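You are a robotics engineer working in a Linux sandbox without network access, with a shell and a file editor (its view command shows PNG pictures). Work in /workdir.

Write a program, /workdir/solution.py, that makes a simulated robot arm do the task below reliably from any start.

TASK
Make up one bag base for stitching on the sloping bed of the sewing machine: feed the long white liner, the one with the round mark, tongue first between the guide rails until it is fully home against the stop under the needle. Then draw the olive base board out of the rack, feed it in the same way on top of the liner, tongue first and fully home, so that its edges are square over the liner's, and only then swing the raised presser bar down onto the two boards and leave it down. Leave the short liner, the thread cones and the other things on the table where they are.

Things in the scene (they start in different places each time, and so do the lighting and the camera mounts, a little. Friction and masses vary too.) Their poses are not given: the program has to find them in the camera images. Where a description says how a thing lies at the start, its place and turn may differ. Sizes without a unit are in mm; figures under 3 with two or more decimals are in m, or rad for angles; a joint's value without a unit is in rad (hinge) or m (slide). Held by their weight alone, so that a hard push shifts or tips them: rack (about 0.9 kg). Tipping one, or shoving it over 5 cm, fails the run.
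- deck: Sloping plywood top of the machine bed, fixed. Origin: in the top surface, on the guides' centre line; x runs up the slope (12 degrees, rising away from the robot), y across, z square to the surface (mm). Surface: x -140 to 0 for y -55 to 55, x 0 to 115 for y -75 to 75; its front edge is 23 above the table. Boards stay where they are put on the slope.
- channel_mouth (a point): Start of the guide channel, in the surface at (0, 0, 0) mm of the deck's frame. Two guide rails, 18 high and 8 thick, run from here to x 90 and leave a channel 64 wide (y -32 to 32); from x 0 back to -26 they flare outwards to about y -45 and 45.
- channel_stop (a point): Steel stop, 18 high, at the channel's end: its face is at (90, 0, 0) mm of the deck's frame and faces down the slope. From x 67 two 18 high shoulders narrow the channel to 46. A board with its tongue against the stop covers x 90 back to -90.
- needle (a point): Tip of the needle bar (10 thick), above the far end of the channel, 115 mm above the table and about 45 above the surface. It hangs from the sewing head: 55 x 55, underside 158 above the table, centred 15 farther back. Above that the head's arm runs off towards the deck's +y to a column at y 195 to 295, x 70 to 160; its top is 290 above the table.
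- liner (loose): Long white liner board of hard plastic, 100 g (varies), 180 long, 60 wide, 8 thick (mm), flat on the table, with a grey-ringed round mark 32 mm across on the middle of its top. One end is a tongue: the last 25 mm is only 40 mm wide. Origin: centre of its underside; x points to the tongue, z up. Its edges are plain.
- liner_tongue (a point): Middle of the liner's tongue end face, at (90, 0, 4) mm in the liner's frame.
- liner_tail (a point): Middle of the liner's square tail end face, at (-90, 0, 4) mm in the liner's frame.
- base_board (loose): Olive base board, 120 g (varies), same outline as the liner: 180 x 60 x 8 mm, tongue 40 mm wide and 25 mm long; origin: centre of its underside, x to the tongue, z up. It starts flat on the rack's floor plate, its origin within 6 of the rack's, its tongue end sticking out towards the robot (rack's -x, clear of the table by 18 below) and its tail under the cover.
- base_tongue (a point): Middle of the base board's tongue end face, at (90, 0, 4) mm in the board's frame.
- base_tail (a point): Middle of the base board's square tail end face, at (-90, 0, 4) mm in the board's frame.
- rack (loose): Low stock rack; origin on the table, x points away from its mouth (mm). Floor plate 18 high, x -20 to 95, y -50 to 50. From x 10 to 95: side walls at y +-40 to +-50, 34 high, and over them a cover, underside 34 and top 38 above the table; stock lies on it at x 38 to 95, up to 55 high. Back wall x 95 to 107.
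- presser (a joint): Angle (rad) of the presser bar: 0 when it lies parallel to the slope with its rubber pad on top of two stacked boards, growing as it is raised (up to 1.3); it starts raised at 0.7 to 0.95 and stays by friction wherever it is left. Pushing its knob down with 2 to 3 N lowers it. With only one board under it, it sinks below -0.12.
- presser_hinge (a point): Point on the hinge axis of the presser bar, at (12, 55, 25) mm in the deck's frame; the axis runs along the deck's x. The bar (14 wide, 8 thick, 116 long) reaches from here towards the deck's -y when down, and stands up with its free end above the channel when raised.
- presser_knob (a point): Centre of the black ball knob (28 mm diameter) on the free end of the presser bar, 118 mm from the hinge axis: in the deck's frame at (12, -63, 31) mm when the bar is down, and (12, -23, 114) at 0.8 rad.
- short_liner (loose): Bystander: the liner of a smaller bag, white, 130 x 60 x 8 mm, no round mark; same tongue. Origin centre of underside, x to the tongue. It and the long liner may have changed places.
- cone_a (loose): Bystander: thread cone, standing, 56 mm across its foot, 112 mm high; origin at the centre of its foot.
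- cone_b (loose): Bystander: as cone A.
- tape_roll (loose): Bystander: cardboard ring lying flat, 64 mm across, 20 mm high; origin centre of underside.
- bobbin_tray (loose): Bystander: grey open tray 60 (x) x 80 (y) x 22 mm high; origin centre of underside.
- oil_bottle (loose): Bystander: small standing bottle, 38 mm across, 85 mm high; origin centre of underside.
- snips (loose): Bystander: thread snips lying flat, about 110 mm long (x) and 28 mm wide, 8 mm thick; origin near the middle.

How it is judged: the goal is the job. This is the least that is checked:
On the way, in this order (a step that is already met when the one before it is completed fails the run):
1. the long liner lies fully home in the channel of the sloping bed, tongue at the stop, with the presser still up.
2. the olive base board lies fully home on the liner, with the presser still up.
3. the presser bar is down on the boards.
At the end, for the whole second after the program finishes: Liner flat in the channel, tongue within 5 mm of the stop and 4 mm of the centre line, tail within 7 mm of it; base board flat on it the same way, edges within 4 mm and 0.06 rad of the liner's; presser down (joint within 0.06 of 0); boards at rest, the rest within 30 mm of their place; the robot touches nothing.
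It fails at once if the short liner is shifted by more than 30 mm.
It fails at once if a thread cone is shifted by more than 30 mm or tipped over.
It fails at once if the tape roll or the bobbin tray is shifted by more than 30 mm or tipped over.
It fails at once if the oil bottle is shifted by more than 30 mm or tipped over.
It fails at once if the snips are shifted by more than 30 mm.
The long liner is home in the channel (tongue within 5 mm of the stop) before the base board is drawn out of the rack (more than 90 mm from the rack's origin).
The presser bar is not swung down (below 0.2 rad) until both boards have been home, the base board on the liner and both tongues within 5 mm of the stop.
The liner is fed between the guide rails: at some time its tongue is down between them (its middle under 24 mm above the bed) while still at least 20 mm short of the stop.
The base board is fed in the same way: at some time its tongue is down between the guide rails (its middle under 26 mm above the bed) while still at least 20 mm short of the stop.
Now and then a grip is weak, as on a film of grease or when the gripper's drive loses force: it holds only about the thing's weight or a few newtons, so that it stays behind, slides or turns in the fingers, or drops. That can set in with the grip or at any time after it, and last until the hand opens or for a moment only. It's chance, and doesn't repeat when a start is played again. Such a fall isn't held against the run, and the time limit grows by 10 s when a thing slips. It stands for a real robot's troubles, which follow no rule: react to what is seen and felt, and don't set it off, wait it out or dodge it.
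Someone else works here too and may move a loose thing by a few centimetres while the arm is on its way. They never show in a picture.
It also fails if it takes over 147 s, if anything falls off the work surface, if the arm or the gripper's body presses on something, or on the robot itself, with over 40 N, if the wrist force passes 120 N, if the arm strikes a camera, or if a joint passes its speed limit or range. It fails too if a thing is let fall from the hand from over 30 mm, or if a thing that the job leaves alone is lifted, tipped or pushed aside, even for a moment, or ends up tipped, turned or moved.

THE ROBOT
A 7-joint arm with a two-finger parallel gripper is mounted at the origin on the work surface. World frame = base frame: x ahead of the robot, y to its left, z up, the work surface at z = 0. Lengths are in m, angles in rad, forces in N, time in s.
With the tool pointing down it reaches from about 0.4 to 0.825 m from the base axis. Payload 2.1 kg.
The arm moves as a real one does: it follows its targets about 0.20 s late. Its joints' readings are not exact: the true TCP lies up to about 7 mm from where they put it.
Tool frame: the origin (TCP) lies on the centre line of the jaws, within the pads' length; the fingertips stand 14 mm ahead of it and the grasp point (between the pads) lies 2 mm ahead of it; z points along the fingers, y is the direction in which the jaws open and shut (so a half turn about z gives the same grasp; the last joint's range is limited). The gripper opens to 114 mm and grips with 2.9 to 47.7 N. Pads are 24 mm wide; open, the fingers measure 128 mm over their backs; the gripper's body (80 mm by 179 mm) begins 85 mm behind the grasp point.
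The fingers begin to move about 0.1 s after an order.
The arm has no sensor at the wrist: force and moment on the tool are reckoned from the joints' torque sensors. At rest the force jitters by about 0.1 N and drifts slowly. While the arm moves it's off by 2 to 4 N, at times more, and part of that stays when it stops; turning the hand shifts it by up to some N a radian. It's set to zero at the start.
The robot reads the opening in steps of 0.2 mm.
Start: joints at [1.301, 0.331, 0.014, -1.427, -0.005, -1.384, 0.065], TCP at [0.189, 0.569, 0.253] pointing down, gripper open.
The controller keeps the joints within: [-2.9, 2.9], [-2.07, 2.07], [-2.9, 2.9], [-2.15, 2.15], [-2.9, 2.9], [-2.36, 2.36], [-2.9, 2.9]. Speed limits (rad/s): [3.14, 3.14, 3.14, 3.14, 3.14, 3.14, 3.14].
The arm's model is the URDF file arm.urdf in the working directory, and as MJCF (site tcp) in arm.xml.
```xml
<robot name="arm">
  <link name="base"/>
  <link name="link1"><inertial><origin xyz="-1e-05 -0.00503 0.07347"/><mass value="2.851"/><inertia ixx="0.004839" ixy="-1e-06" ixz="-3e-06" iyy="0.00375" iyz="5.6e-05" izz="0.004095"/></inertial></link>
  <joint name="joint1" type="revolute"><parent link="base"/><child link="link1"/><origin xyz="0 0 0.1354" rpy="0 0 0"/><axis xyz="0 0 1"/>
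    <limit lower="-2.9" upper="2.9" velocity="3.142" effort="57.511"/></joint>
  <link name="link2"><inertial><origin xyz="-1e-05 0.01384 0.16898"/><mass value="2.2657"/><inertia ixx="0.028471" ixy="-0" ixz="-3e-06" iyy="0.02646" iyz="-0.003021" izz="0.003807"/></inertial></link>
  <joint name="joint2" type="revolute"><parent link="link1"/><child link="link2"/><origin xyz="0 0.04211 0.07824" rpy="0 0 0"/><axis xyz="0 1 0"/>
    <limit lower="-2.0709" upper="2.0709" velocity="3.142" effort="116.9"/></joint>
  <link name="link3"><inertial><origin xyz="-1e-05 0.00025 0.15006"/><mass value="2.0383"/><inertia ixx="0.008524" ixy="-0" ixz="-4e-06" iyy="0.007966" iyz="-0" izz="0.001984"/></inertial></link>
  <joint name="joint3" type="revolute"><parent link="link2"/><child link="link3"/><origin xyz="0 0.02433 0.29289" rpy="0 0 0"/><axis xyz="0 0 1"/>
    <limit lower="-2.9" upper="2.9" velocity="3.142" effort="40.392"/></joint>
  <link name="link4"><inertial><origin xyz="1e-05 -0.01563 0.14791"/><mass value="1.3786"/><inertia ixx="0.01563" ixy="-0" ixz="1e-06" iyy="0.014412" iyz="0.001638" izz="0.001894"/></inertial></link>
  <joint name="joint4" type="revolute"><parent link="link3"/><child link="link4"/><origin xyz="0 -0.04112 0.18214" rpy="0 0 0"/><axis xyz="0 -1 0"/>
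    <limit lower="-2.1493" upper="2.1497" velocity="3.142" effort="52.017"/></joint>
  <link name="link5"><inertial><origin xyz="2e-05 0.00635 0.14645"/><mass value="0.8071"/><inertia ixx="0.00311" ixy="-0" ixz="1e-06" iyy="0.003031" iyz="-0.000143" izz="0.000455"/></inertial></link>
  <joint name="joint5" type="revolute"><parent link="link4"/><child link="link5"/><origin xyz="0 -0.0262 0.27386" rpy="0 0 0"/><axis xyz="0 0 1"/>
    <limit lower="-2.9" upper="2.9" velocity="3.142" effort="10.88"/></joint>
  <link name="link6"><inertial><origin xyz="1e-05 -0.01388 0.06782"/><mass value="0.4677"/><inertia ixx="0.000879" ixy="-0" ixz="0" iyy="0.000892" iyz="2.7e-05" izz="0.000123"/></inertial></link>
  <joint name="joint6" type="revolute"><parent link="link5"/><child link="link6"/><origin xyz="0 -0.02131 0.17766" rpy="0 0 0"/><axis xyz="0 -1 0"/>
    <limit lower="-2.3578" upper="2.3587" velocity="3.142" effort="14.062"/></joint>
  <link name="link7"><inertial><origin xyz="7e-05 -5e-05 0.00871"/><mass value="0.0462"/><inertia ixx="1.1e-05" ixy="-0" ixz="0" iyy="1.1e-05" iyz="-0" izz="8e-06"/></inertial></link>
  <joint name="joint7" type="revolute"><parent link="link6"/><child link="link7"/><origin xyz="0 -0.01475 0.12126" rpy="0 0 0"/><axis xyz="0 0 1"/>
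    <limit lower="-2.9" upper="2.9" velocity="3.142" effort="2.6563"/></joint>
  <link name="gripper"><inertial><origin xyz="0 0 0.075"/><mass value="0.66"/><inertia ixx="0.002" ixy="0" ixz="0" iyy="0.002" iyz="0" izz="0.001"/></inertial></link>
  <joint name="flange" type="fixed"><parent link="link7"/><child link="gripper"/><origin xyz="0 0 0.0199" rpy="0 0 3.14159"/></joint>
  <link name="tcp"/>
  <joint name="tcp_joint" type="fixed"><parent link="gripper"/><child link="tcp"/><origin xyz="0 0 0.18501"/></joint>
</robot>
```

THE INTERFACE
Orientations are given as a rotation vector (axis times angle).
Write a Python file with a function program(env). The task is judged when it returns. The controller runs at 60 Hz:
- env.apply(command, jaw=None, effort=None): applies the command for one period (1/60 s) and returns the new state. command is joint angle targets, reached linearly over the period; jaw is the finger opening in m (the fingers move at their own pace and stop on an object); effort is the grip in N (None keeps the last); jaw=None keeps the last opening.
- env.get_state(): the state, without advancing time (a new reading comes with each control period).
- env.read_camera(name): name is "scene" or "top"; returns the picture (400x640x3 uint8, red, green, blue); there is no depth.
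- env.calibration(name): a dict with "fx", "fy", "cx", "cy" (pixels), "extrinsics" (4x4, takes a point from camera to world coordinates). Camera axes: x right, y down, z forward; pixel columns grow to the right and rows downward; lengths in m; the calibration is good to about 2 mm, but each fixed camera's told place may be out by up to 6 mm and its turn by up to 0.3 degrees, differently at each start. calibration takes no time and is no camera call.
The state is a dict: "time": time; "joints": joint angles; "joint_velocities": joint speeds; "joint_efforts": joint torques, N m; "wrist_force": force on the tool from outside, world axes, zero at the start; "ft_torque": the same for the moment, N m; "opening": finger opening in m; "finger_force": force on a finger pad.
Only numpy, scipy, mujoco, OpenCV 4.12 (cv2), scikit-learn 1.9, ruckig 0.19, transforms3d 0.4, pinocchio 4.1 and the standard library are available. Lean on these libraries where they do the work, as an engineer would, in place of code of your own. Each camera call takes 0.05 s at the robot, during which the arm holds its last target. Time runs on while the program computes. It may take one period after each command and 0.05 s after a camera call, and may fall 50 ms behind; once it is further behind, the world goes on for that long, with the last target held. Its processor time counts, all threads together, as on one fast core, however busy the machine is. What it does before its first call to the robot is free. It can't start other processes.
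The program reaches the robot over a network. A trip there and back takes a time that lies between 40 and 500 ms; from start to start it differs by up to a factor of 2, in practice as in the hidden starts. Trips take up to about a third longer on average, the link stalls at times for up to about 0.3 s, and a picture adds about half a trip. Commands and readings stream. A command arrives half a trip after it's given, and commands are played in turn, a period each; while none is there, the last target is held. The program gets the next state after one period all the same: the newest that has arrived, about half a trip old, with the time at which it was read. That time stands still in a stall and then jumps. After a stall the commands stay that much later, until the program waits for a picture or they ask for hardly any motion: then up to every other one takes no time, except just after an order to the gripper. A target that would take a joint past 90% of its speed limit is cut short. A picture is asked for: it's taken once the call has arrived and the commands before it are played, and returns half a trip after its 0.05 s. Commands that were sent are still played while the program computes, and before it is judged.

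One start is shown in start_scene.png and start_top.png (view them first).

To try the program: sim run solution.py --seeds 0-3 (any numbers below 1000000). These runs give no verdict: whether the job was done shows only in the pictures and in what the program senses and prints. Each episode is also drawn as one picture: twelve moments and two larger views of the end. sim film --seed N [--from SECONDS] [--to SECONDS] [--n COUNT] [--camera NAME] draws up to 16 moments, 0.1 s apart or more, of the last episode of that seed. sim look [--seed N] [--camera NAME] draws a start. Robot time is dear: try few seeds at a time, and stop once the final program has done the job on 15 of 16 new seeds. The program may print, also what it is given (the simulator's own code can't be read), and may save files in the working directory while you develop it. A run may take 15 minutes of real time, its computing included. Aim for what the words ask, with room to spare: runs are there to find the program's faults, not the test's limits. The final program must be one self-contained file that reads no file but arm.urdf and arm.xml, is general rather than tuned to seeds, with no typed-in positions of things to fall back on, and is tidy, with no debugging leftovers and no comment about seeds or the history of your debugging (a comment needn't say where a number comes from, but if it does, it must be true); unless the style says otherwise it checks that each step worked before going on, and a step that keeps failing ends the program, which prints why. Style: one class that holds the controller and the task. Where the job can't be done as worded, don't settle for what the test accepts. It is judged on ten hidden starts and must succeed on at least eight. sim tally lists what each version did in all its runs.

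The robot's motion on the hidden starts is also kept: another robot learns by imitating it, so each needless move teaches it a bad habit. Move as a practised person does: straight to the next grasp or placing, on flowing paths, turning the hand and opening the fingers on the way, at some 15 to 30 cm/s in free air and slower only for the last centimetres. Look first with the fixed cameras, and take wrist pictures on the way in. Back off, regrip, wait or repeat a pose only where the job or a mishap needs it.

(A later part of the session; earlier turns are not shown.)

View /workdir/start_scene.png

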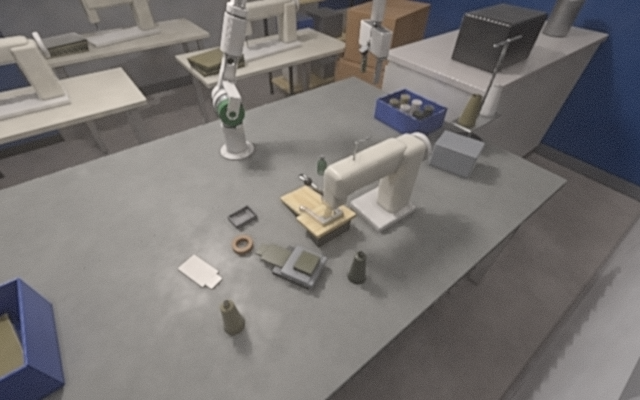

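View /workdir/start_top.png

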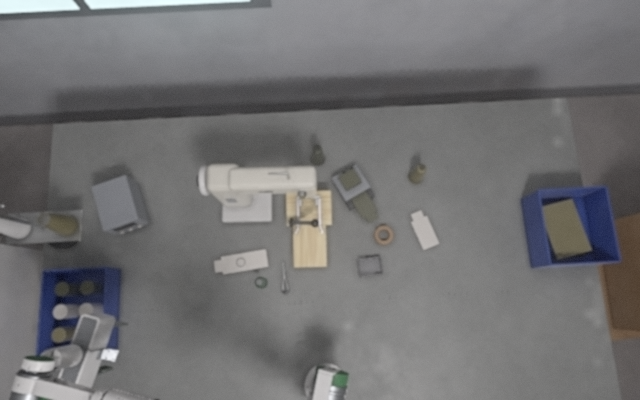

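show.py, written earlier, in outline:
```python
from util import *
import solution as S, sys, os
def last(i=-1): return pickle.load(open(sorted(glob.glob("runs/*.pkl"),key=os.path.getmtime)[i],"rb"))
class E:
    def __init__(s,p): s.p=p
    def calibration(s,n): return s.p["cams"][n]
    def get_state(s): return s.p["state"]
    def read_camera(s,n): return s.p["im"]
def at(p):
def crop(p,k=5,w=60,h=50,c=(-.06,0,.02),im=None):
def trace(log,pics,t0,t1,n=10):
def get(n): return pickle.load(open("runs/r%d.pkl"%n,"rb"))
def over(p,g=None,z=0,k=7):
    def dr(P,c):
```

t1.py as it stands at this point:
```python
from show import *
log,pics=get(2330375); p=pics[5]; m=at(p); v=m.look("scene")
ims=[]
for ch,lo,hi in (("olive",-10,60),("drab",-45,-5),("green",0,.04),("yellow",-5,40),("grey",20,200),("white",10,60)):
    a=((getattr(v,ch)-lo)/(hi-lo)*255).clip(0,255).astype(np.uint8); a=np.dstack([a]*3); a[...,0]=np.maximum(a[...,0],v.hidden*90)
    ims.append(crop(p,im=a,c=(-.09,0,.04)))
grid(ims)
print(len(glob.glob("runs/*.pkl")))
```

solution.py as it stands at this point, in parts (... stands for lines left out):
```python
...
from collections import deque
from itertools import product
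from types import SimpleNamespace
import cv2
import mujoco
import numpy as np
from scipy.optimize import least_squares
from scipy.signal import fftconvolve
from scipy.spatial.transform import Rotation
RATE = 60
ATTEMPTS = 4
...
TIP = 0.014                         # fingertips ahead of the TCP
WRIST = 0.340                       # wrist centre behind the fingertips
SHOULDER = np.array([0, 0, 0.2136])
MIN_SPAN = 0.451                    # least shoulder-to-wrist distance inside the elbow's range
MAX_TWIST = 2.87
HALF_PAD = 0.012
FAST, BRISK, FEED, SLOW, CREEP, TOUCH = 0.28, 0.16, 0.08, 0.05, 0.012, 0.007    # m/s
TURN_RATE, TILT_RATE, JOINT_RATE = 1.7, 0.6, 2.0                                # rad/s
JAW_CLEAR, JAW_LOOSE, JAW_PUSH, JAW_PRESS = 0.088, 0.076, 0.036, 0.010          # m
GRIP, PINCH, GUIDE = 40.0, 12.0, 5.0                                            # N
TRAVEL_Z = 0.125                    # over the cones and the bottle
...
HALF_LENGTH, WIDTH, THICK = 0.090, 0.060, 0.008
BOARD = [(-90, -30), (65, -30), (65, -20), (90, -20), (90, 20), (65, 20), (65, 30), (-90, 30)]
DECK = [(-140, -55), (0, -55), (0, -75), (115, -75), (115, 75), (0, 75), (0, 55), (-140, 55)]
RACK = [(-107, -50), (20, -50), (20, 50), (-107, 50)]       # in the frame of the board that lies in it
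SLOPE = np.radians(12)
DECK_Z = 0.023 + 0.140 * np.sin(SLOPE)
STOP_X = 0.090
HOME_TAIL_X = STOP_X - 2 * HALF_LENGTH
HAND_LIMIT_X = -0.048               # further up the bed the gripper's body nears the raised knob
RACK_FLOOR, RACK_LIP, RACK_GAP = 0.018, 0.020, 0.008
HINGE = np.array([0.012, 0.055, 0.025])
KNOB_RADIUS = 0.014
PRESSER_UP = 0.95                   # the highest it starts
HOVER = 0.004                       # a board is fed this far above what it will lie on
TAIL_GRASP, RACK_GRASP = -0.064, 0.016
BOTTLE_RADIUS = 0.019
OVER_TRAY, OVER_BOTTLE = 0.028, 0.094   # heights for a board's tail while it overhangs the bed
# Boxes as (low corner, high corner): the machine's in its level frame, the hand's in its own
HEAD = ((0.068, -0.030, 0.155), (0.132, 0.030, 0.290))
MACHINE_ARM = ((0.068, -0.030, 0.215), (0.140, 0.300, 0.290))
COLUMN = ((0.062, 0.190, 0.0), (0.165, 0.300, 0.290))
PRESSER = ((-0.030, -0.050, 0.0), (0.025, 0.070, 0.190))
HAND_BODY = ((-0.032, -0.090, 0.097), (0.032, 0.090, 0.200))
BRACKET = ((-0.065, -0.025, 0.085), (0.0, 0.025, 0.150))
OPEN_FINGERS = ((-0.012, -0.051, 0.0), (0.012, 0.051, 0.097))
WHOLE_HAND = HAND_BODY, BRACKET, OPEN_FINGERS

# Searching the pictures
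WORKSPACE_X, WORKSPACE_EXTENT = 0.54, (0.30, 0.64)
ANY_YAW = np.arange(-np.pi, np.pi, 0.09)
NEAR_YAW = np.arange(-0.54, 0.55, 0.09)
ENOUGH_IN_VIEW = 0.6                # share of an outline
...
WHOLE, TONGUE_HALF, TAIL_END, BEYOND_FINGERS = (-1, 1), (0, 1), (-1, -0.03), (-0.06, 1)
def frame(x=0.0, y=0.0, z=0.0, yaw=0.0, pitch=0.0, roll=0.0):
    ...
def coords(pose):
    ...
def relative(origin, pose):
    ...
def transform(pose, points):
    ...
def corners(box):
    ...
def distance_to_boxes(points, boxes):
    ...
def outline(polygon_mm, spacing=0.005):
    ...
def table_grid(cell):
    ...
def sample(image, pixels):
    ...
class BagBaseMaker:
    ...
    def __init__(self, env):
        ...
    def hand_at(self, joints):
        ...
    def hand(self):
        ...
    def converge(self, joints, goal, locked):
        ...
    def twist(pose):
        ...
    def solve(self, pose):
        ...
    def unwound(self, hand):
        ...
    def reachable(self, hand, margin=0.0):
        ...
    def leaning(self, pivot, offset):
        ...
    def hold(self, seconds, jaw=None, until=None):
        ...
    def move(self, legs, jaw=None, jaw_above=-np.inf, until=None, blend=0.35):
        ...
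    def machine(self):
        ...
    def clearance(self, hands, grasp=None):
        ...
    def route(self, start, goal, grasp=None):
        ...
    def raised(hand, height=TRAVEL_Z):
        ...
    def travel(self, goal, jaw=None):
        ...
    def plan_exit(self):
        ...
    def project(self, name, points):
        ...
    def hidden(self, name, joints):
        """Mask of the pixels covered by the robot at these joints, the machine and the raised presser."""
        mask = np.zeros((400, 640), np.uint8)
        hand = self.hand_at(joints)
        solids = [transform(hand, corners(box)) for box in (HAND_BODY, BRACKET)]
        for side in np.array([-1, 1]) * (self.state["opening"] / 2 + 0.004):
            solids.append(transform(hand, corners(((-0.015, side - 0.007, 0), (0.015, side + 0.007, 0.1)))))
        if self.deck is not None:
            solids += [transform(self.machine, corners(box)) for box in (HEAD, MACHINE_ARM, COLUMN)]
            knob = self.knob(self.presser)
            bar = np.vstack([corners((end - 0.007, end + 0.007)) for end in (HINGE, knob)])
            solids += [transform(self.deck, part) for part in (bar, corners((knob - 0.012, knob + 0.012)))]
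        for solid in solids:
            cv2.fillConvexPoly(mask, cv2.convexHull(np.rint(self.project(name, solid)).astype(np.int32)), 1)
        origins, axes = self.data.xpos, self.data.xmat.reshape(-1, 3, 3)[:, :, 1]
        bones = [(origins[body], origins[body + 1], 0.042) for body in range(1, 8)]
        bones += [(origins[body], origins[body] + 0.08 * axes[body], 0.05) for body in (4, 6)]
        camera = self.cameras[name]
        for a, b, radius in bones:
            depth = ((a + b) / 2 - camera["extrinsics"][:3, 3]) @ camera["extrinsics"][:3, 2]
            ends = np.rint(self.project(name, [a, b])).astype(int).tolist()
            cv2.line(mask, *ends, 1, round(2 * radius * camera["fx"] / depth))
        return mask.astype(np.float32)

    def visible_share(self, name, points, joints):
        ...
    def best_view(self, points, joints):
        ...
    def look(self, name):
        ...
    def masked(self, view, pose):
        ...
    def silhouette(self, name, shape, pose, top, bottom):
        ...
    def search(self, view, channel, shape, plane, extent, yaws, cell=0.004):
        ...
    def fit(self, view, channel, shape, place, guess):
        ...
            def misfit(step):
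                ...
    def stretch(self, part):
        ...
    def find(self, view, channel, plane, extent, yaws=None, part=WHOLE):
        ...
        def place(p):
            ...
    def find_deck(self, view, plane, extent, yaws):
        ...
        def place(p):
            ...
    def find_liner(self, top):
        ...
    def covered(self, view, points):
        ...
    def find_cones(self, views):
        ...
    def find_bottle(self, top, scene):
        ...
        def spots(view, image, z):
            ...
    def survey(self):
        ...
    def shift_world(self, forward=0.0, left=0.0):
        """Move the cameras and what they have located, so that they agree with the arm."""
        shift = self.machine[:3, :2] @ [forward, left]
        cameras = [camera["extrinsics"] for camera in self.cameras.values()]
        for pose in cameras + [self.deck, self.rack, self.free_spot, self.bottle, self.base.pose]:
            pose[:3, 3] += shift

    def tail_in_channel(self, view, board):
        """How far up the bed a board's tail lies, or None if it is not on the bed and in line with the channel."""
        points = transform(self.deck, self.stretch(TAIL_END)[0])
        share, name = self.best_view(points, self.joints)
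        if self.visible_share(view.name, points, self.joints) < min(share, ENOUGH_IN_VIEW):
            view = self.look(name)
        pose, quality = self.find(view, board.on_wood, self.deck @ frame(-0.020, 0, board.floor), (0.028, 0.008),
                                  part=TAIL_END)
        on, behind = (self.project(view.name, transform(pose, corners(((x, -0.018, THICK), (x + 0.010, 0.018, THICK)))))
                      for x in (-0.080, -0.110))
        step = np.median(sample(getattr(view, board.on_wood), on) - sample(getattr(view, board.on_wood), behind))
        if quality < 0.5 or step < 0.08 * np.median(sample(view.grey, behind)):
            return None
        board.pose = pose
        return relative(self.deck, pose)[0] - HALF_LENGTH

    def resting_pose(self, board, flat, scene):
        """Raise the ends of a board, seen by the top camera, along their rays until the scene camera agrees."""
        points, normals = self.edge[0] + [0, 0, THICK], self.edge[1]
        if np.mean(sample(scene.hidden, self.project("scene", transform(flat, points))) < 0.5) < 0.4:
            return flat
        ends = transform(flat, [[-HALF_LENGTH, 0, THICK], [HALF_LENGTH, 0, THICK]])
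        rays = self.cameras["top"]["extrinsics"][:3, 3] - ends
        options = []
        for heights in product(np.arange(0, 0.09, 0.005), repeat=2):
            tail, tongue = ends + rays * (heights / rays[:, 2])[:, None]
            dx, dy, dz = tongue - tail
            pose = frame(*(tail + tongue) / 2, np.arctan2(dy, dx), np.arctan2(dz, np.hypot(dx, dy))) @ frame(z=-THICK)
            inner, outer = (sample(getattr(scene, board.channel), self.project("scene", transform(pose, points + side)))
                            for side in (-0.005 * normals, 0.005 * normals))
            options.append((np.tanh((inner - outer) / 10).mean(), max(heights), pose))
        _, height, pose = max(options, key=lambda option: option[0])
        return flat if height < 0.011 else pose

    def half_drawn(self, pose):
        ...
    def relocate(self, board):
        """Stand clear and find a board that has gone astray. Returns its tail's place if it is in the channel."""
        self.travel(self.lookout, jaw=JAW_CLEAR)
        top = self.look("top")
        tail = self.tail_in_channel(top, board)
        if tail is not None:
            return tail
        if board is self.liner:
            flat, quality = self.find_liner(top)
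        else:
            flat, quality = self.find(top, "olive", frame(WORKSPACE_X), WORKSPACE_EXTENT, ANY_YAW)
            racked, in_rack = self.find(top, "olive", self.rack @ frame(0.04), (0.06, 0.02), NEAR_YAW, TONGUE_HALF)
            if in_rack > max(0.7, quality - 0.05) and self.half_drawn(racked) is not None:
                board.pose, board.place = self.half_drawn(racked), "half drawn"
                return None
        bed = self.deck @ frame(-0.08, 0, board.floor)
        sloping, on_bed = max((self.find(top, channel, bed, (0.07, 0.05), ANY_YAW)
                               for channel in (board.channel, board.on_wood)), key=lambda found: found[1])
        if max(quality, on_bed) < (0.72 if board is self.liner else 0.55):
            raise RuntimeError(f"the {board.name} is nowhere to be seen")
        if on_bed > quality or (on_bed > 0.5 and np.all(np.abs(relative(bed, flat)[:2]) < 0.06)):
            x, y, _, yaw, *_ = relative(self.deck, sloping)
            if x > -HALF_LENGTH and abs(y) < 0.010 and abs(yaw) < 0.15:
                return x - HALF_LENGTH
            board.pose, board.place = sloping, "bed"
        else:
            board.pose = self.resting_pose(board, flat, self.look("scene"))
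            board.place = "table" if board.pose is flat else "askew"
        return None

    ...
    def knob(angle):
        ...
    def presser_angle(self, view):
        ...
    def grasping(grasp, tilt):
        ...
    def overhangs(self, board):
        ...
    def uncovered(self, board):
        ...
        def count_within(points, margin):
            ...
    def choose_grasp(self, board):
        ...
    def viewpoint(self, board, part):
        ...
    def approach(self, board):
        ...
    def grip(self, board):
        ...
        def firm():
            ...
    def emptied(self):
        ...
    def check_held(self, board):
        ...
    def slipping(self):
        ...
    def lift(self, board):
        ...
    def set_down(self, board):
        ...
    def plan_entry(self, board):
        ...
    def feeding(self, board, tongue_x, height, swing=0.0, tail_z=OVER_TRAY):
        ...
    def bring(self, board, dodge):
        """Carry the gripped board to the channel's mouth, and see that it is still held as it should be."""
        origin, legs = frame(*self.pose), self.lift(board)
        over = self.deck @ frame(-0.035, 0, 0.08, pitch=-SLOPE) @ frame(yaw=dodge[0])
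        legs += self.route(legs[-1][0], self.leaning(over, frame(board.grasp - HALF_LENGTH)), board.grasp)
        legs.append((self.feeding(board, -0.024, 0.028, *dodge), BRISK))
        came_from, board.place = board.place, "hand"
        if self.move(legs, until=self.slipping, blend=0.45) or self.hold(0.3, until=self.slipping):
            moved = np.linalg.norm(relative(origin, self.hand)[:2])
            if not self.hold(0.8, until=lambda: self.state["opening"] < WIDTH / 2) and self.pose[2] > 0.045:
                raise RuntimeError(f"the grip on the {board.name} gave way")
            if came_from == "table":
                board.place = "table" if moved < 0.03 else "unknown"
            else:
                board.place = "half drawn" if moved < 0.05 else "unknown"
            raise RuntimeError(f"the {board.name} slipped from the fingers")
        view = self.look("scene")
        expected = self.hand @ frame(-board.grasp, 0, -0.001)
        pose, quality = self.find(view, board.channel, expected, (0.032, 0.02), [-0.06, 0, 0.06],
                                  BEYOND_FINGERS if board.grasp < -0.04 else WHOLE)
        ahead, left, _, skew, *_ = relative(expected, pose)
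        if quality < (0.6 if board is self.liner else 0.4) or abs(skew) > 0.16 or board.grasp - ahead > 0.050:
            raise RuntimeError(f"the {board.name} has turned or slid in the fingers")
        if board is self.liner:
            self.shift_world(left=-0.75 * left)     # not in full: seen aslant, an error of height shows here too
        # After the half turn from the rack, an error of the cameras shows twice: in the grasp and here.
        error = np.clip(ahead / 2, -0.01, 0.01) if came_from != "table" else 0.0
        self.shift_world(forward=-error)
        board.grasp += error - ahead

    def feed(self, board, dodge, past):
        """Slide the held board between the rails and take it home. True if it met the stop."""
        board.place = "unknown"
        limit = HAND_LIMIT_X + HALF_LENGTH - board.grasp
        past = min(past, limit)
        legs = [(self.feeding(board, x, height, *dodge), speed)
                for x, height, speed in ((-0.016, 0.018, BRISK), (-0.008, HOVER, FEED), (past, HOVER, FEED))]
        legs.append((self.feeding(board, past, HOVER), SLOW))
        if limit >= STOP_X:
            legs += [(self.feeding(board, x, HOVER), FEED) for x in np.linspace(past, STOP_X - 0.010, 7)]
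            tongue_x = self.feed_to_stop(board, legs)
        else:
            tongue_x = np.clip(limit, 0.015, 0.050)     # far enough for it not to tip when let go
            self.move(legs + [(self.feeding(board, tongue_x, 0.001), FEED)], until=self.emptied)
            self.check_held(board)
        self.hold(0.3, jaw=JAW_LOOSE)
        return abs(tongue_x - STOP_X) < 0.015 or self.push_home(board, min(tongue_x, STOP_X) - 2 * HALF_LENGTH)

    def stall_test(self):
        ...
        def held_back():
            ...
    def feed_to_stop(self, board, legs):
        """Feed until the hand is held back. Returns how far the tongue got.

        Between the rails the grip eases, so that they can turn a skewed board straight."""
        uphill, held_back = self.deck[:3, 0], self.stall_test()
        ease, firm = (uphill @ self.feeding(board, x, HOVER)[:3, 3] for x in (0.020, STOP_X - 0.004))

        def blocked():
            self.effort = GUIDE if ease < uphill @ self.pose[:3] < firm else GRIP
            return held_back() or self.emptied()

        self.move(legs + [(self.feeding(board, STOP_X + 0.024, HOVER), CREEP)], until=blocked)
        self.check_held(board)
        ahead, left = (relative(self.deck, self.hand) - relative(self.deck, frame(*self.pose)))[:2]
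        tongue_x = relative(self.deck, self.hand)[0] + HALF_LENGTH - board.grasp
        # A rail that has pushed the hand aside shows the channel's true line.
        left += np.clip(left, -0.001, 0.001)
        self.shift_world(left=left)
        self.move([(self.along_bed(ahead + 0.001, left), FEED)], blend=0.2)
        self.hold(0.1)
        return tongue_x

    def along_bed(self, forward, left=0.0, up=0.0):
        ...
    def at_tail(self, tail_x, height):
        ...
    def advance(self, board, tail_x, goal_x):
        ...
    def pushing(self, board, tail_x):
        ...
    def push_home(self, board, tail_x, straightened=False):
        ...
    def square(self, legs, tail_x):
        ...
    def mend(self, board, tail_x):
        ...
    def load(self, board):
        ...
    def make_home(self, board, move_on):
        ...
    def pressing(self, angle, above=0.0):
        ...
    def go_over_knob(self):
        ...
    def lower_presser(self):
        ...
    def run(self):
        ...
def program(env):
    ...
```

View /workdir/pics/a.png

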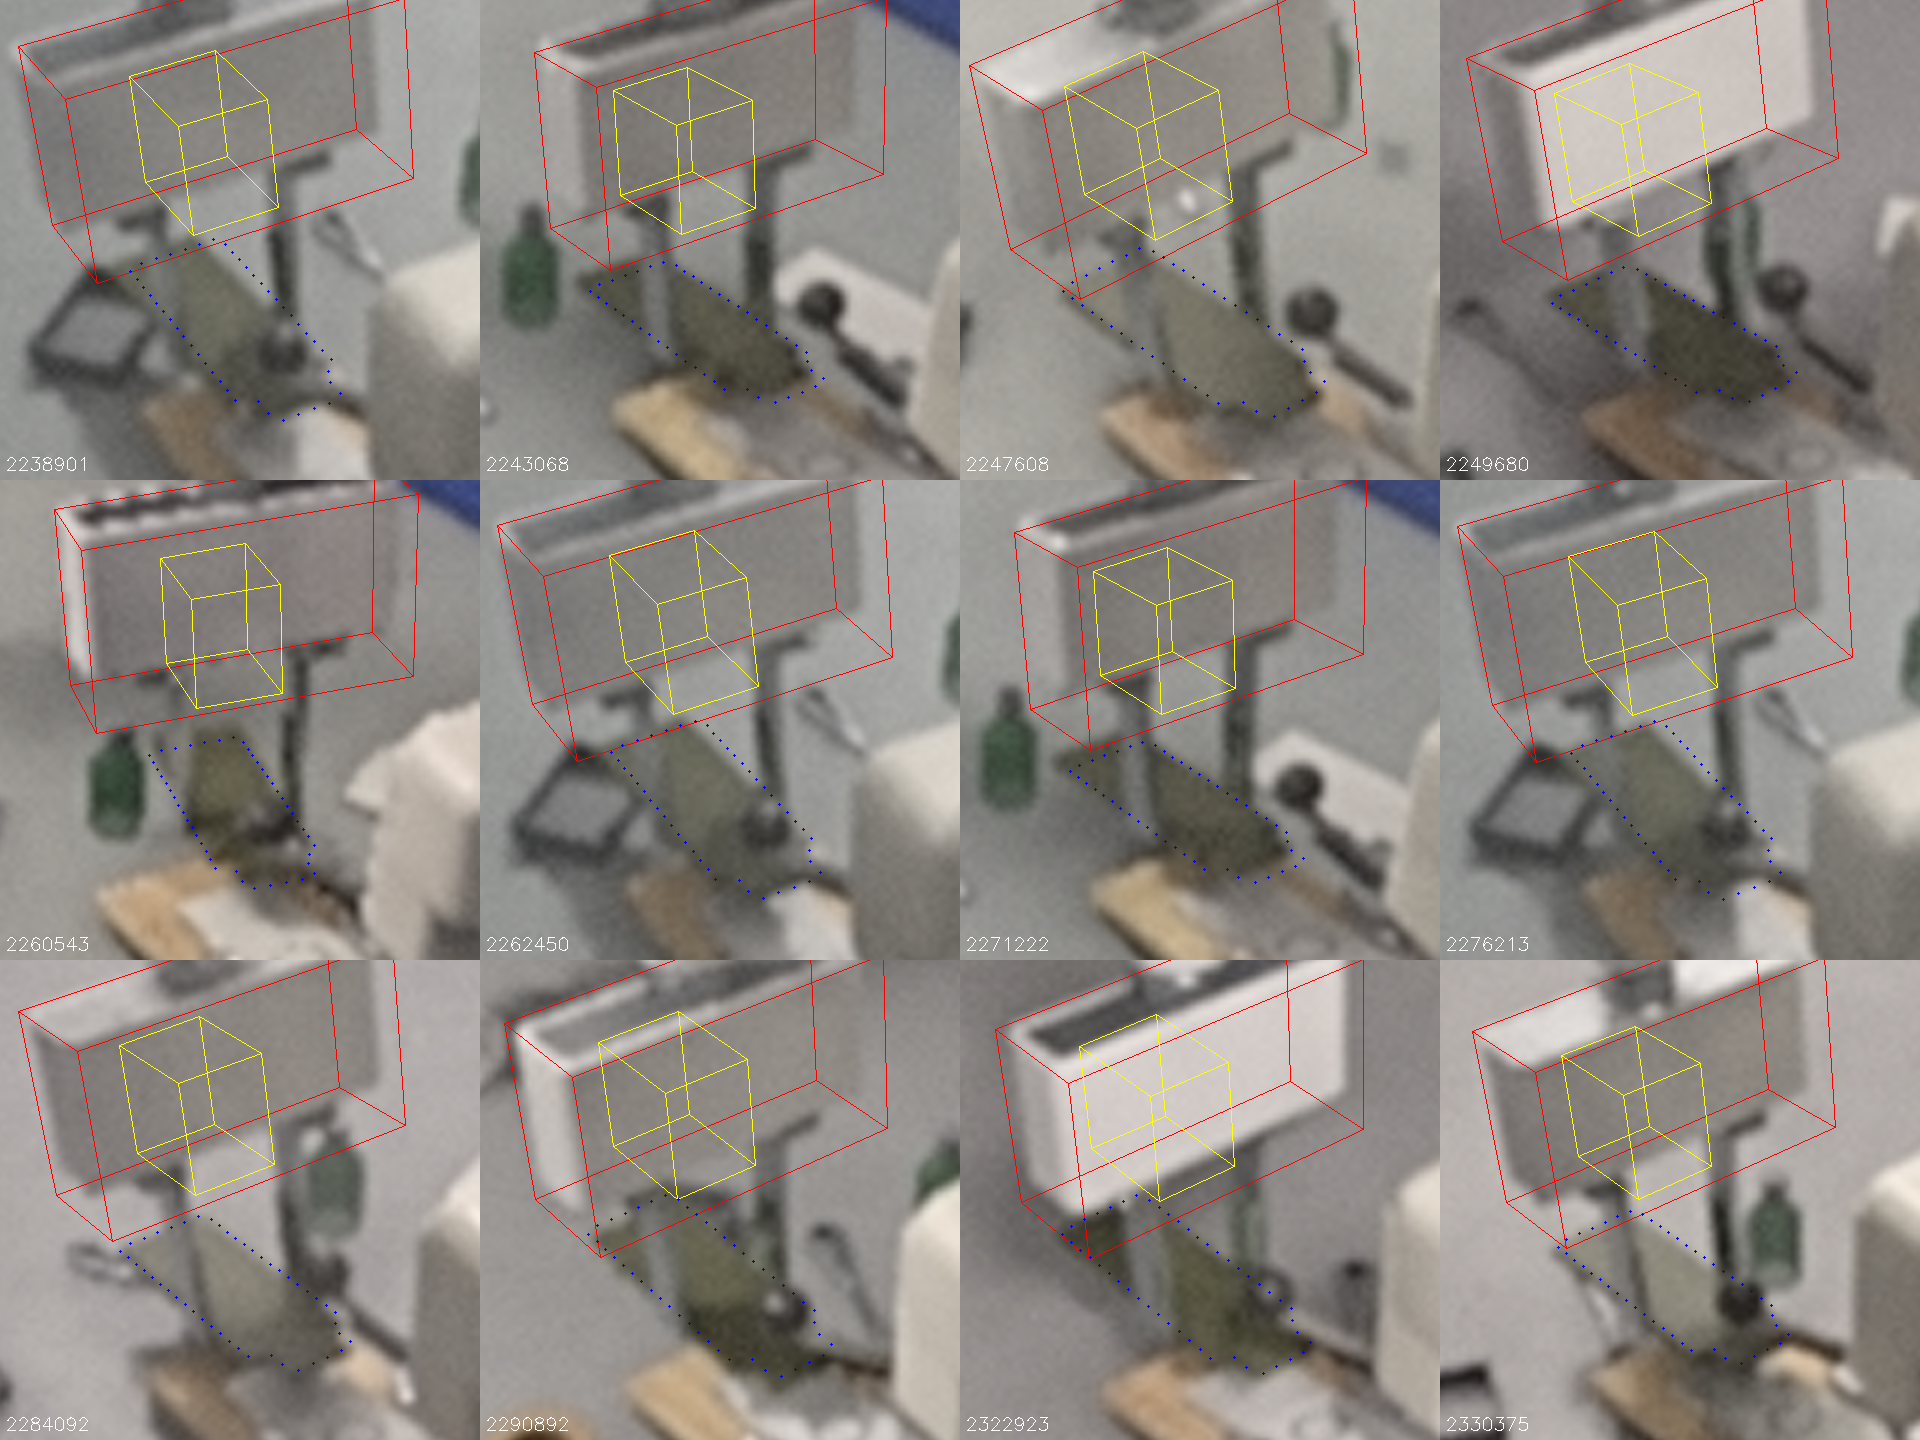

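```bash
cd /workdir && cp solution.py v35.py && python3 - <<'E'
s=open("solution.py").read()
def rep(a,b):
    global s
    assert s.count(a)==1,a
    s=s.replace(a,b)
rep("""OPEN_FINGERS = ((-0.012""","""BODY_AS_SEEN = ((-0.032, -0.090, 0.105), (0.018, 0.090, 0.200))     # tight, so as not to mask a held board's tail
OPEN_FINGERS = ((-0.012""")
rep("for box in (HAND_BODY, BRACKET)]\n        for side","for box in (BODY_AS_SEEN, BRACKET)]\n        for side")
rep("board.grasp - ahead > 0.050","board.grasp - ahead > 0.045")
rep("""            self.check_held(board)
        self.hold(0.3, jaw=JAW_LOOSE)
        return abs(""","""            self.check_held(board)
        self.effort = GUIDE                             # opening fingers that meet the rails must not wedge
        self.hold(0.3, jaw=JAW_LOOSE)
        return abs(""")
rep("""        self.check_held(board)
        self.effort = GUIDE
        self.hold(0.2, jaw=JAW_PUSH)""","""        self.check_held(board)
        self.effort = GUIDE
        self.hold(0.2, jaw=JAW_PUSH)""")
open("solution.py","w").write(s)
E
cat > t4.py <<'E'
from show import *
import v35
np.set_printoptions(precision=1,suppress=True,linewidth=200)
NEW=S.BODY_AS_SEEN
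for f in sorted(glob.glob("runs/*.pkl"),key=os.path.getmtime):
    try: log,pics=pickle.load(open(f,"rb"))
    except Exception: continue
    for i,p in enumerate(pics):
        if p["deck"] is None or p["name"]!="scene" or abs(p["state"]["opening"]-.06)>.003: continue
        m=at(p); r=S.relative(m.deck,m.hand)
        base=-.108<r[0]<-.09
        if not base and not r[0]<-.15: continue
        g=.016 if base else -.064
        m.presser=m.presser_angle(at(pics[0]).look("top")) if False else .8
        exp=m.hand@S.frame(-g,0,-.001); out=[]
        for B in (S.HAND_BODY,NEW):
            S.BODY_AS_SEEN=B; v=m.look("scene")
            tail=m.edge[0][m.edge[0][:,0]<-.0899]+[0,0,.008]
            vis=m.visible_share("scene",S.transform(exp,tail),p["state"]["joints"])
            po,q=m.find(v,"olive" if base else "white",exp,(.032,.02),[-.06,0,.06],S.WHOLE if base else S.BEYOND_FINGERS); e=S.relative(exp,po)
            out.append("%6.1f %5.1f %5.1f q%.2f v%.1f"%(e[0]*1e3,e[1]*1e3,e[3]*57.3,q,vis))
        if base or out[0][:24]!=out[1][:24]: print(f[5:],i,"B" if base else "L"," | ".join(out))
E
python3 t4.py
```

```text
r2238901.pkl 5 B   -9.2  -7.7   3.8 q0.78 v0.0 |  -10.3  -8.0   3.1 q0.82 v0.4
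r2243068.pkl 5 B  -19.4   1.2  -0.1 q0.79 v0.8 |  -19.2   1.2  -0.2 q0.78 v0.7
r2243217.pkl 6 B   -5.5  -4.1  -7.3 q0.62 v1.0 |   -5.5  -4.8  -6.4 q0.53 v1.0
r2243296.pkl 6 B   -1.7  -1.4   3.6 q0.91 v0.6 |   -1.6  -2.0   3.0 q0.91 v0.6
r2243548.pkl 6 B   -2.5  -1.3  -0.2 q0.72 v0.7 |   -0.7  -0.8  -0.4 q0.73 v1.0
r2245658.pkl 4 B   32.1  12.6   4.2 q0.38 v0.6 |   32.1  12.6   4.2 q0.38 v0.9
r2247608.pkl 5 B    1.6  -3.0  -0.2 q0.93 v0.0 |    0.5  -2.9  -0.2 q0.92 v0.6
r2247656.pkl 5 B   -7.0  -3.5   3.1 q0.98 v0.0 |   -5.0  -3.1   3.4 q0.91 v0.5
r2247673.pkl 5 B   -0.9  -1.0   3.3 q0.88 v0.6 |   -0.7  -1.3   3.2 q0.91 v0.6
r2247966.pkl 6 B   -1.9   1.6  -2.0 q0.63 v0.7 |   -0.6   2.4  -1.4 q0.66 v1.0
r2249478.pkl 5 B    3.3  -2.5   0.6 q0.89 v0.3 |    4.1  -2.6   0.7 q0.88 v0.9
r2249496.pkl 5 B    2.8   4.7  -3.2 q0.78 v0.7 |    3.7   4.5  -3.2 q0.78 v1.0
r2249542.pkl 5 B    0.7   2.0  -1.8 q0.67 v0.8 |    2.1   1.7  -1.4 q0.64 v0.9
r2249680.pkl 6 B  -18.0   0.9  -1.0 q0.75 v0.7 |  -14.8   0.9  -0.9 q0.73 v0.7
r2260502.pkl 5 B    3.5   1.4  -0.5 q0.85 v0.3 |    5.7   1.6  -0.3 q0.85 v0.9
r2260517.pkl 5 B   -1.2   0.6   1.2 q0.73 v0.8 |    0.9  -0.1   2.1 q0.68 v1.0
r2260543.pkl 5 B  -18.3   0.8  -0.4 q0.70 v0.5 |  -18.3   0.8  -0.4 q0.70 v0.5
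r2262450.pkl 5 B   -8.0  -5.8   1.1 q0.79 v0.0 |   -8.5  -6.0   1.1 q0.83 v0.4
r2262482.pkl 5 B    8.1   1.9  -2.7 q0.69 v0.6 |    7.9   1.4  -3.0 q0.72 v1.0
r2262548.pkl 5 B   -0.3   1.5  -0.1 q0.79 v0.8 |    0.5   1.4  -0.4 q0.77 v1.0
r2265729.pkl 5 B   -8.0  -4.8   0.8 q0.83 v0.0 |   -8.2  -5.3  -0.1 q0.84 v0.4
r2265741.pkl 5 B    0.8   1.2   0.4 q0.71 v0.8 |    2.9   0.4   0.7 q0.71 v1.0
r2265989.pkl 6 B    4.5   1.8  -2.4 q0.73 v0.6 |    6.0   1.7  -2.9 q0.75 v1.0
r2269202.pkl 5 B   -2.0   0.8   0.8 q0.75 v0.8 |    0.5   1.2  -0.4 q0.76 v1.0
r2270291.pkl 6 B  -15.0  -0.4   0.8 q0.70 v0.5 |  -15.0  -0.4   0.8 q0.70 v0.5
r2271222.pkl 8 B  -23.5   3.1   2.0 q0.83 v0.7 |  -23.3   3.0   2.3 q0.80 v0.7
r2276213.pkl 5 B  -13.3  -7.3   1.6 q0.77 v0.0 |   -9.1  -5.8   3.2 q0.80 v0.4
r2280110.pkl 5 B   -9.6  -6.7   0.0 q0.72 v0.0 |  -11.0  -9.1  -2.6 q0.73 v0.4
r2284092.pkl 10 B  -12.9   1.7   2.1 q0.80 v0.5 |   -9.8   2.4   1.9 q0.83 v0.5
r2285712.pkl 5 B   -9.5  -6.8  -0.7 q0.75 v0.0 |   -8.6  -5.9   0.6 q0.83 v0.4
r2290892.pkl 6 B    3.0  -2.9  -1.1 q0.81 v0.0 |    2.8  -3.1  -2.0 q0.80 v0.0
r2300862.pkl 6 B   -2.8  -5.2   0.7 q0.97 v0.9 |   -2.9  -5.2   0.7 q0.96 v1.0
r2311349.pkl 5 B   -2.6   3.7   0.1 q0.72 v0.8 |   -0.1   3.3   1.2 q0.63 v1.0
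r2322923.pkl 5 B   -3.9   0.3   1.9 q0.86 v0.0 |   -4.3   0.4   2.0 q0.93 v0.0
r2328942.pkl 5 B  -24.8  -3.9  -6.2 q0.75 v0.0 |   -2.2  -3.9  -3.2 q0.78 v0.6
r2330375.pkl 5 B  -22.4  -4.5  -4.2 q0.69 v0.0 |  -14.9  -4.8  -4.1 q0.72 v0.6
```

```bash
cd /workdir && awk 'length>120' solution.py; python3 mock.py nom jam mend weakL weakB dropL dropB bed 2>&1 | tail -30; ./mkdev.sh; sim run dev.py --seeds 300; python3 -c "
from show import *
log,pics=last(); t=pics[5]['state']['time']; trace(log,pics,t+.8,t+4,8)"
```

```text
dropL 6 t42 v1.68 q4 2.133 q7 2.82 head 52  
dropL 7 t47 v1.92 q4 2.141 q7 2.87 head 52  
dropL 8 t57 v1.54 q4 2.138 q7 2.86 head 52  
dropL 9 t43 v1.82 q4 2.131 q7 2.87 head 35  
dropL 10 t49 v1.71 q4 2.138 q7 2.70 head 52  
dropL 11 t51 v1.71 q4 2.148 q7 2.87 head 52  
dropB 0 t60 v1.67 q4 2.137 q7 2.81 head 0  Trying again: the base board slipped from the fingers. Both boards are home and the presser is down. 
dropB 1 t49 v1.54 q4 2.138 q7 2.86 head 52  
dropB 2 t60 v1.72 q4 2.144 q7 2.84 head 50  
dropB 3 t54 v1.33 q4 2.140 q7 2.75 head 52  
dropB 4 t62 v1.71 q4 2.082 q7 2.85 head 52  
dropB 5 t59 v1.87 q4 2.134 q7 2.87 head 34  
dropB 6 t60 v1.68 q4 2.134 q7 2.85 head 49  
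dropB 7 t60 v2.00 q4 2.141 q7 2.87 head 52  
dropB 8 t62 v1.70 q4 2.138 q7 2.86 head 52  
dropB 9 t58 v1.82 q4 2.132 q7 2.87 head 8  
dropB 10 t63 v1.72 q4 2.139 q7 2.72 head 52  
dropB 11 t64 v1.71 q4 2.146 q7 2.87 head 46  
bed 0 t94 v1.69 q4 2.138 q7 2.76 head 11  The liner is not home yet. The base board is not home yet. Both boards are home and the presser is down. 
bed 1 t95 v1.54 q4 2.138 q7 2.86 head 52  
bed 2 t94 v1.72 q4 2.145 q7 2.81 head 50  
bed 3 t103 v1.34 q4 2.140 q7 2.75 head 52  
bed 4 t97 v1.71 q4 2.082 q7 2.84 head 52  
bed 5 t96 v1.78 q4 2.135 q7 2.87 head 34  
bed 6 t93 v1.68 q4 2.134 q7 2.82 head 50  
bed 7 t97 v1.92 q4 2.141 q7 2.87 head 52  
bed 8 t99 v1.54 q4 2.146 q7 2.86 head 52  
bed 9 t94 v1.90 q4 2.132 q7 2.87 head 8  
bed 10 t98 v1.72 q4 2.145 q7 2.70 head 52  
bed 11 t103 v1.71 q4 2.147 q7 2.87 head 52  
seed 300: ran (65.28 s, 0.28 s of it while the program computed)
  peaks (forces smoothed over 0.04 s; joint_speed as a share of its limit): {'wrist_N': 23.57, 'joint_speed': 0.49}; upsets: ['liner was moved 15 mm at 5.4 s']
  printed:
     1.5 presser 0.70
     1.5 pic 1 top olive [  28.2 -248.8  170.1] 0.95
     1.5 pic 1 top white [-133.2 -326.3  173.6] 1.00
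     6.4 pic 2 scene white [10.9  7.9 -0.8] 0.89
     10.0 gripped table -64 z1.4 open 59.8
     10.0 bottle [-169.6  104.2] swing 0.0 z 28 past -8
     14.6 pic 3 scene white [2.7 6.9 1.7] 0.80
     18.4 stop at 89.9 left -2.2
     22.7 pic 4 scene olive [-1.1  0.   1.2] 0.98
     22.7 pic 4 scene pale [18.2  8.  -0. ] 0.36
     22.7 tail None
    The liner is not home yet.
     27.3 pic 5 top pale [18.8  1.3 -0. ] 1.00
     27.3 tail -91.2
     27.3 relocated -0.09116529185361591 unknown [534.8  91.8  51.9  -5.6  12.    0. ]
     35.5 push from -91 True 1.5
     39.1 pic 6 scene olive [ 0.2 -0.2  0.2] 0.98
     39.1 pic 6 scene pale [18.7 -3.3 -0. ] 0.83
     39.1 tail -91.3
     41.2 gripped rack 16 z1.4 open 59.7
     41.2 bottle [-169.6  104.2] swing 0.0 z 28 past -8
     46.0 pic 7 scene olive [-6.6 -2.8 -3.8] 0.65
     52.5 push from -157 True -2.8
     56.4 pic 8 scene drab [22.1 -4.6 -0. ] 1.00
     56.4 tail -87.9
     61.4 presser -0.00
     61.4 pressed 10.0 N at [ 0.1  0.2 -3.4]
    Both boards are home and the presser is down.
    FINAL t=61.4 tail x -90.6 y -2.2 q 1.00 presser -0.08
    runs/r2340783.pkl deck [538.1  92.5  -5.6] qmax [214. 284.]
seed 300 drawn, picture: /workdir/pics/film_104_300.png
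1 run
28.23 [-247.8  286.9  202.5   50.9   -7.5] [-346.2  438.1  261.6   76.6   -2.7] [-0.   0.5  1.2] 88.1 0.0 0.17
28.37 [-228.4  257.3  190.7   45.7   -8.3] [-336.2  422.1  255.4   73.9   -3.2] [-1.8  0.7 -0.1] 88.1 0.0 0.40
28.48 [-209.1  227.6  178.8   40.6   -9.1] [-322.8  402.5  247.9   70.6   -3.9] [-0.3  0.2  1.3] 88.1 0.0 0.48
28.54 [-189.7  197.9  167.    35.4   -9.8] [-313.5  388.8  242.6   68.2   -4.4] [0.2 1.  0.6] 88.1 0.0 0.49
28.71 [-170.4  168.3  155.2   30.2  -10.3] [-289.4  352.6  228.3   62.    -5.6] [-1.5  0.7  0.5] 88.1 0.0 0.45
28.81 [-151.   138.6  143.3   25.   -10.9] [-274.8  330.5  219.6   58.1   -6.3] [0.2 0.  0.4] 88.1 0.0 0.44
28.93 [-131.7  109.   131.5   19.7  -11.3] [-256.5  302.7  208.5   53.3   -7.1] [-0.3 -0.2  1.4] 88.1 0.0 0.47
29.17 [-112.4   79.3  119.7   14.5  -11.6] [-222.9  252.3  188.6   44.4   -8.5] [-1.3 -0.3  0.8] 88.1 0.0 0.49
29.30 [-93.   49.7 107.8   9.2 -11.8] [-205.2  224.5  177.3   39.6   -9.2] [-1.7 -0.4  0.9] 88.1 0.0 0.51
29.44 [-74.3  21.   96.4   4.1 -12. ] [-184.7  193.3  164.9   34.1   -9.9] [-0.1  0.3  1. ] 88.1 0.0 0.57
29.57 [-62.1   2.2  88.9   0.8 -12. ] [-165.4  163.8  153.    28.9  -10.4] [-1.9 -0.9 -0.1] 88.1 0.0 0.59
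29.70 [-59.2  -2.2  87.1   0.  -12. ] [-147.1  136.   142.4   24.   -10.9] [-0.8 -0.   1.5] 88.1 0.0 0.60
29.81 [-59.2  -2.3  86.9  -0.  -12. ] [-131.6  112.2  134.8   19.9  -11. ] [-1.9 -0.6  0.9] 88.1 0.0 0.52
29.90 [-60.7  -2.3  79.8  -0.  -10.5] [-120.2   93.6  128.    16.7  -11.3] [-0.1  0.   1.3] 88.1 0.0 0.56
30.02 [-64.7  -2.3  61.   -0.   -6.8] [-104.9   71.1  117.9   12.6  -11.6] [-1.9  1.7  1.6] 88.1 0.0 0.57
30.25 [-68.9  -2.3  40.6  -0.   -2.9] [-75.8  19.7  97.4   4.  -12. ] [-2.4 -0.4  0.7] 88.1 0.0 0.45
30.38 [-71.   -2.3  25.1   0.   -1.2] [-65.2   1.6  90.7   0.7 -12. ] [-0.7  0.1  0.6] 88.1 0.0 0.21
30.48 [-71.1  -2.3  14.1  -0.   -1.4] [-61.4  -2.9  88.6  -0.1 -12. ] [-0.4 -0.2  1. ] 88.1 0.0 0.07
30.57 [-71.1  -2.3   5.3  -0.   -1.8] [-59.9  -3.1  87.5  -0.2 -11.9] [-1.  -0.7  1.1] 88.1 0.0 0.05
30.75 [-71.1  -2.3   2.8  -0.   -1.9] [-59.4   1.1  75.9   0.1  -9.7] [-0.2 -0.8  1.6] 88.1 0.0 0.64
30.85 [-71.1  -2.3   2.8  -0.   -1.9] [-63.1  -0.1  63.5  -0.   -7.5] [ 1.1 -0.5  0.6] 88.1 0.0 0.73
30.98 [-71.1  -2.3   2.8  -0.   -1.9] [-68.2  -0.5  46.1  -0.   -4.5] [-0.3 -1.   2. ] 88.1 0.0 0.72
31.05 [-71.1  -2.3   2.8  -0.   -1.9] [-69.7  -0.3  38.4  -0.   -3.3] [-0.7 -2.   1.3] 88.1 0.0 0.59
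31.30 [-71.1  -2.3   2.8  -0.   -1.9] [-70.9   0.9  16.4   0.2  -1.7] [-1.2 -1.1  1.8] 88.1 0.0 0.20
```

```bash
cd /workdir && cat > t5.py <<'E'
from show import *
log,pics=get(2340783); p=pics[4]; m=at(p); m.presser=.7
ims=[crop(p,k=7,w=45,h=36,c=(-.07,0,.0))]
for B in (S.HAND_BODY,S.BODY_AS_SEEN):
    S.BODY_AS_SEEN=B; v=m.look("scene")
    a=((v.pale-0)/(60)*255).clip(0,255).astype(np.uint8); a=np.dstack([a]*3); a[...,2]=np.where(v.hidden>0,255,a[...,2])
    ims.append(crop(p,k=7,w=45,h=36,c=(-.07,0,.0),im=a))
    pts=S.transform(m.deck,m.stretch(S.TAIL_END)[0])
    print([m.visible_share(n,pts,p["state"]["joints"]) for n in ("top","scene")])
    po,q=m.find(v,"pale",m.deck@S.frame(-.02),(.028,.008),part=S.TAIL_END); print(S.relative(m.deck,po)[:2]*1e3,q)
grid(ims)
E
python3 t5.py
```

View /workdir/pics/a.png

```text
[np.float64(1.0), np.float64(1.0)]
[-1.77039121  7.96186821] 0.3611111111111111
[np.float64(1.0), np.float64(1.0)]
[-1.77039121  7.96186821] 0.3611111111111111
```

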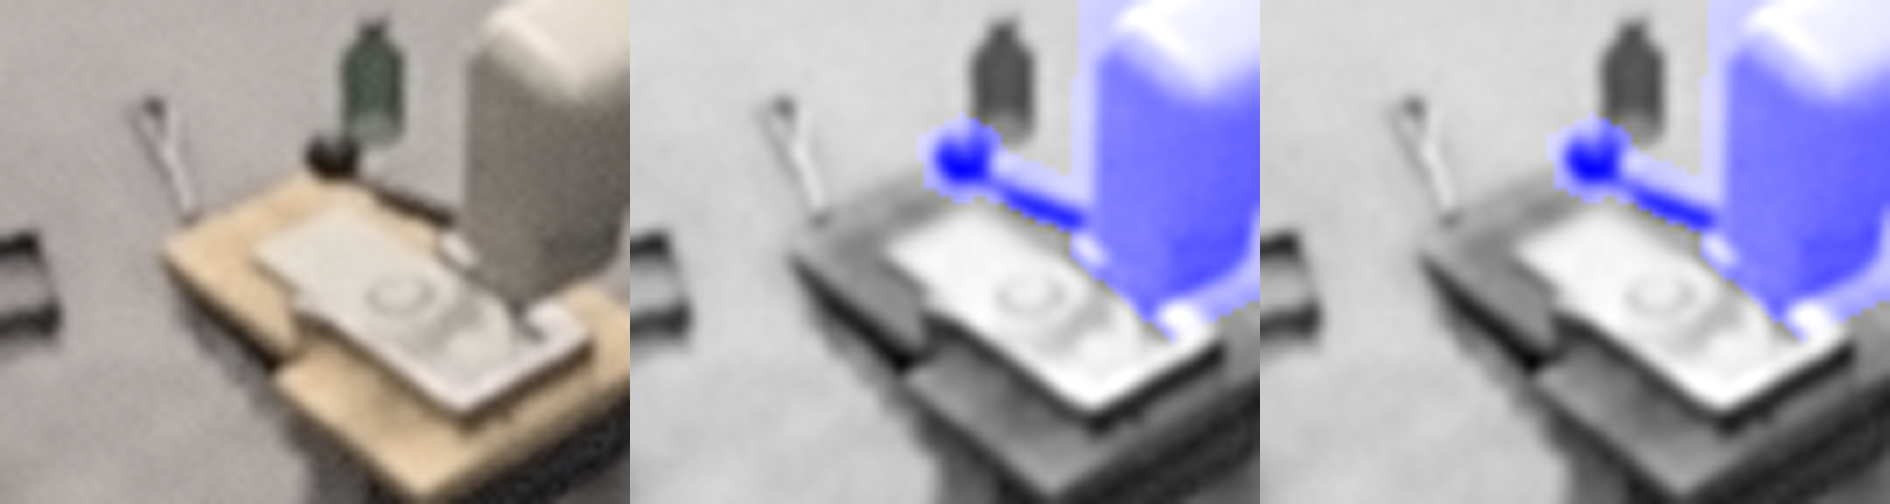

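```bash
cd /workdir && python3 - <<'E'
s=open("solution.py").read()
a=s.index("    def tail_in_channel"); b=s.index("    def resting_pose")
s=s[:a]+'''    def tail_pose(self, view, board):
        """The pose of a board whose tail a picture shows on the bed and in line with the channel, else None."""
        pose, quality = self.find(view, board.on_wood, self.deck @ frame(-0.020, 0, board.floor), (0.028, 0.008),
                                  part=TAIL_END)
        on, behind = (self.project(view.name, transform(pose, corners(((x, -0.018, THICK), (x + 0.010, 0.018, THICK)))))
                      for x in (-0.080, -0.110))
        step = np.median(sample(getattr(view, board.on_wood), on) - sample(getattr(view, board.on_wood), behind))
        return pose if quality >= 0.5 and step >= 0.08 * np.median(sample(view.grey, behind)) else None

    def tail_in_channel(self, view, board):
        """How far up the channel a board's tail lies, or None. The other camera is asked if this picture can't tell."""
        points = transform(self.deck, self.stretch(TAIL_END)[0])
        enough = min(self.best_view(points, self.joints)[0], ENOUGH_IN_VIEW)
        for name in sorted(self.cameras, key=lambda name: name != view.name):
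            if self.visible_share(name, points, self.joints) >= enough:
                pose = self.tail_pose(view if name == view.name else self.look(name), board)
                if pose is not None:
                    board.pose = pose
                    return relative(self.deck, pose)[0] - HALF_LENGTH
        return None

'''+s[b:]
open("solution.py","w").write(s)
E
awk 'length>120' solution.py; grep -n "tail_in_channel" mock.py; python3 mock.py nom mend dropL 2>&1 | grep -v "^[a-zA-Z]* [0-9]* t[0-9]* v" | tail; 
cat > t6.py <<'E'
from show import *
# every logged picture with the hand away: does the tail test agree across cameras / give false positives on an empty bed?
fp=0;n=0
for f in sorted(glob.glob("runs/*.pkl"),key=os.path.getmtime):
    log,pics=pickle.load(open(f,"rb"))
    if len(pics)<3 or pics[2]["deck"] is None: continue
    for i in (0,1):
        p=dict(pics[i]); p["deck"]=pics[2]["deck"]; p["cams"]=pics[2]["cams"]; m=at(p); v=m.look(p["name"])
        for b in (m.liner,m.base):
            n+=1
            if m.tail_pose(v,b) is not None: fp+=1; print(f,p["name"],b.name,S.relative(m.deck,m.tail_pose(v,b))[:2])
print(fp,n)
E
python3 t6.py
```

```text
23:    def tail_in_channel(s,v,b):
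0 192
```

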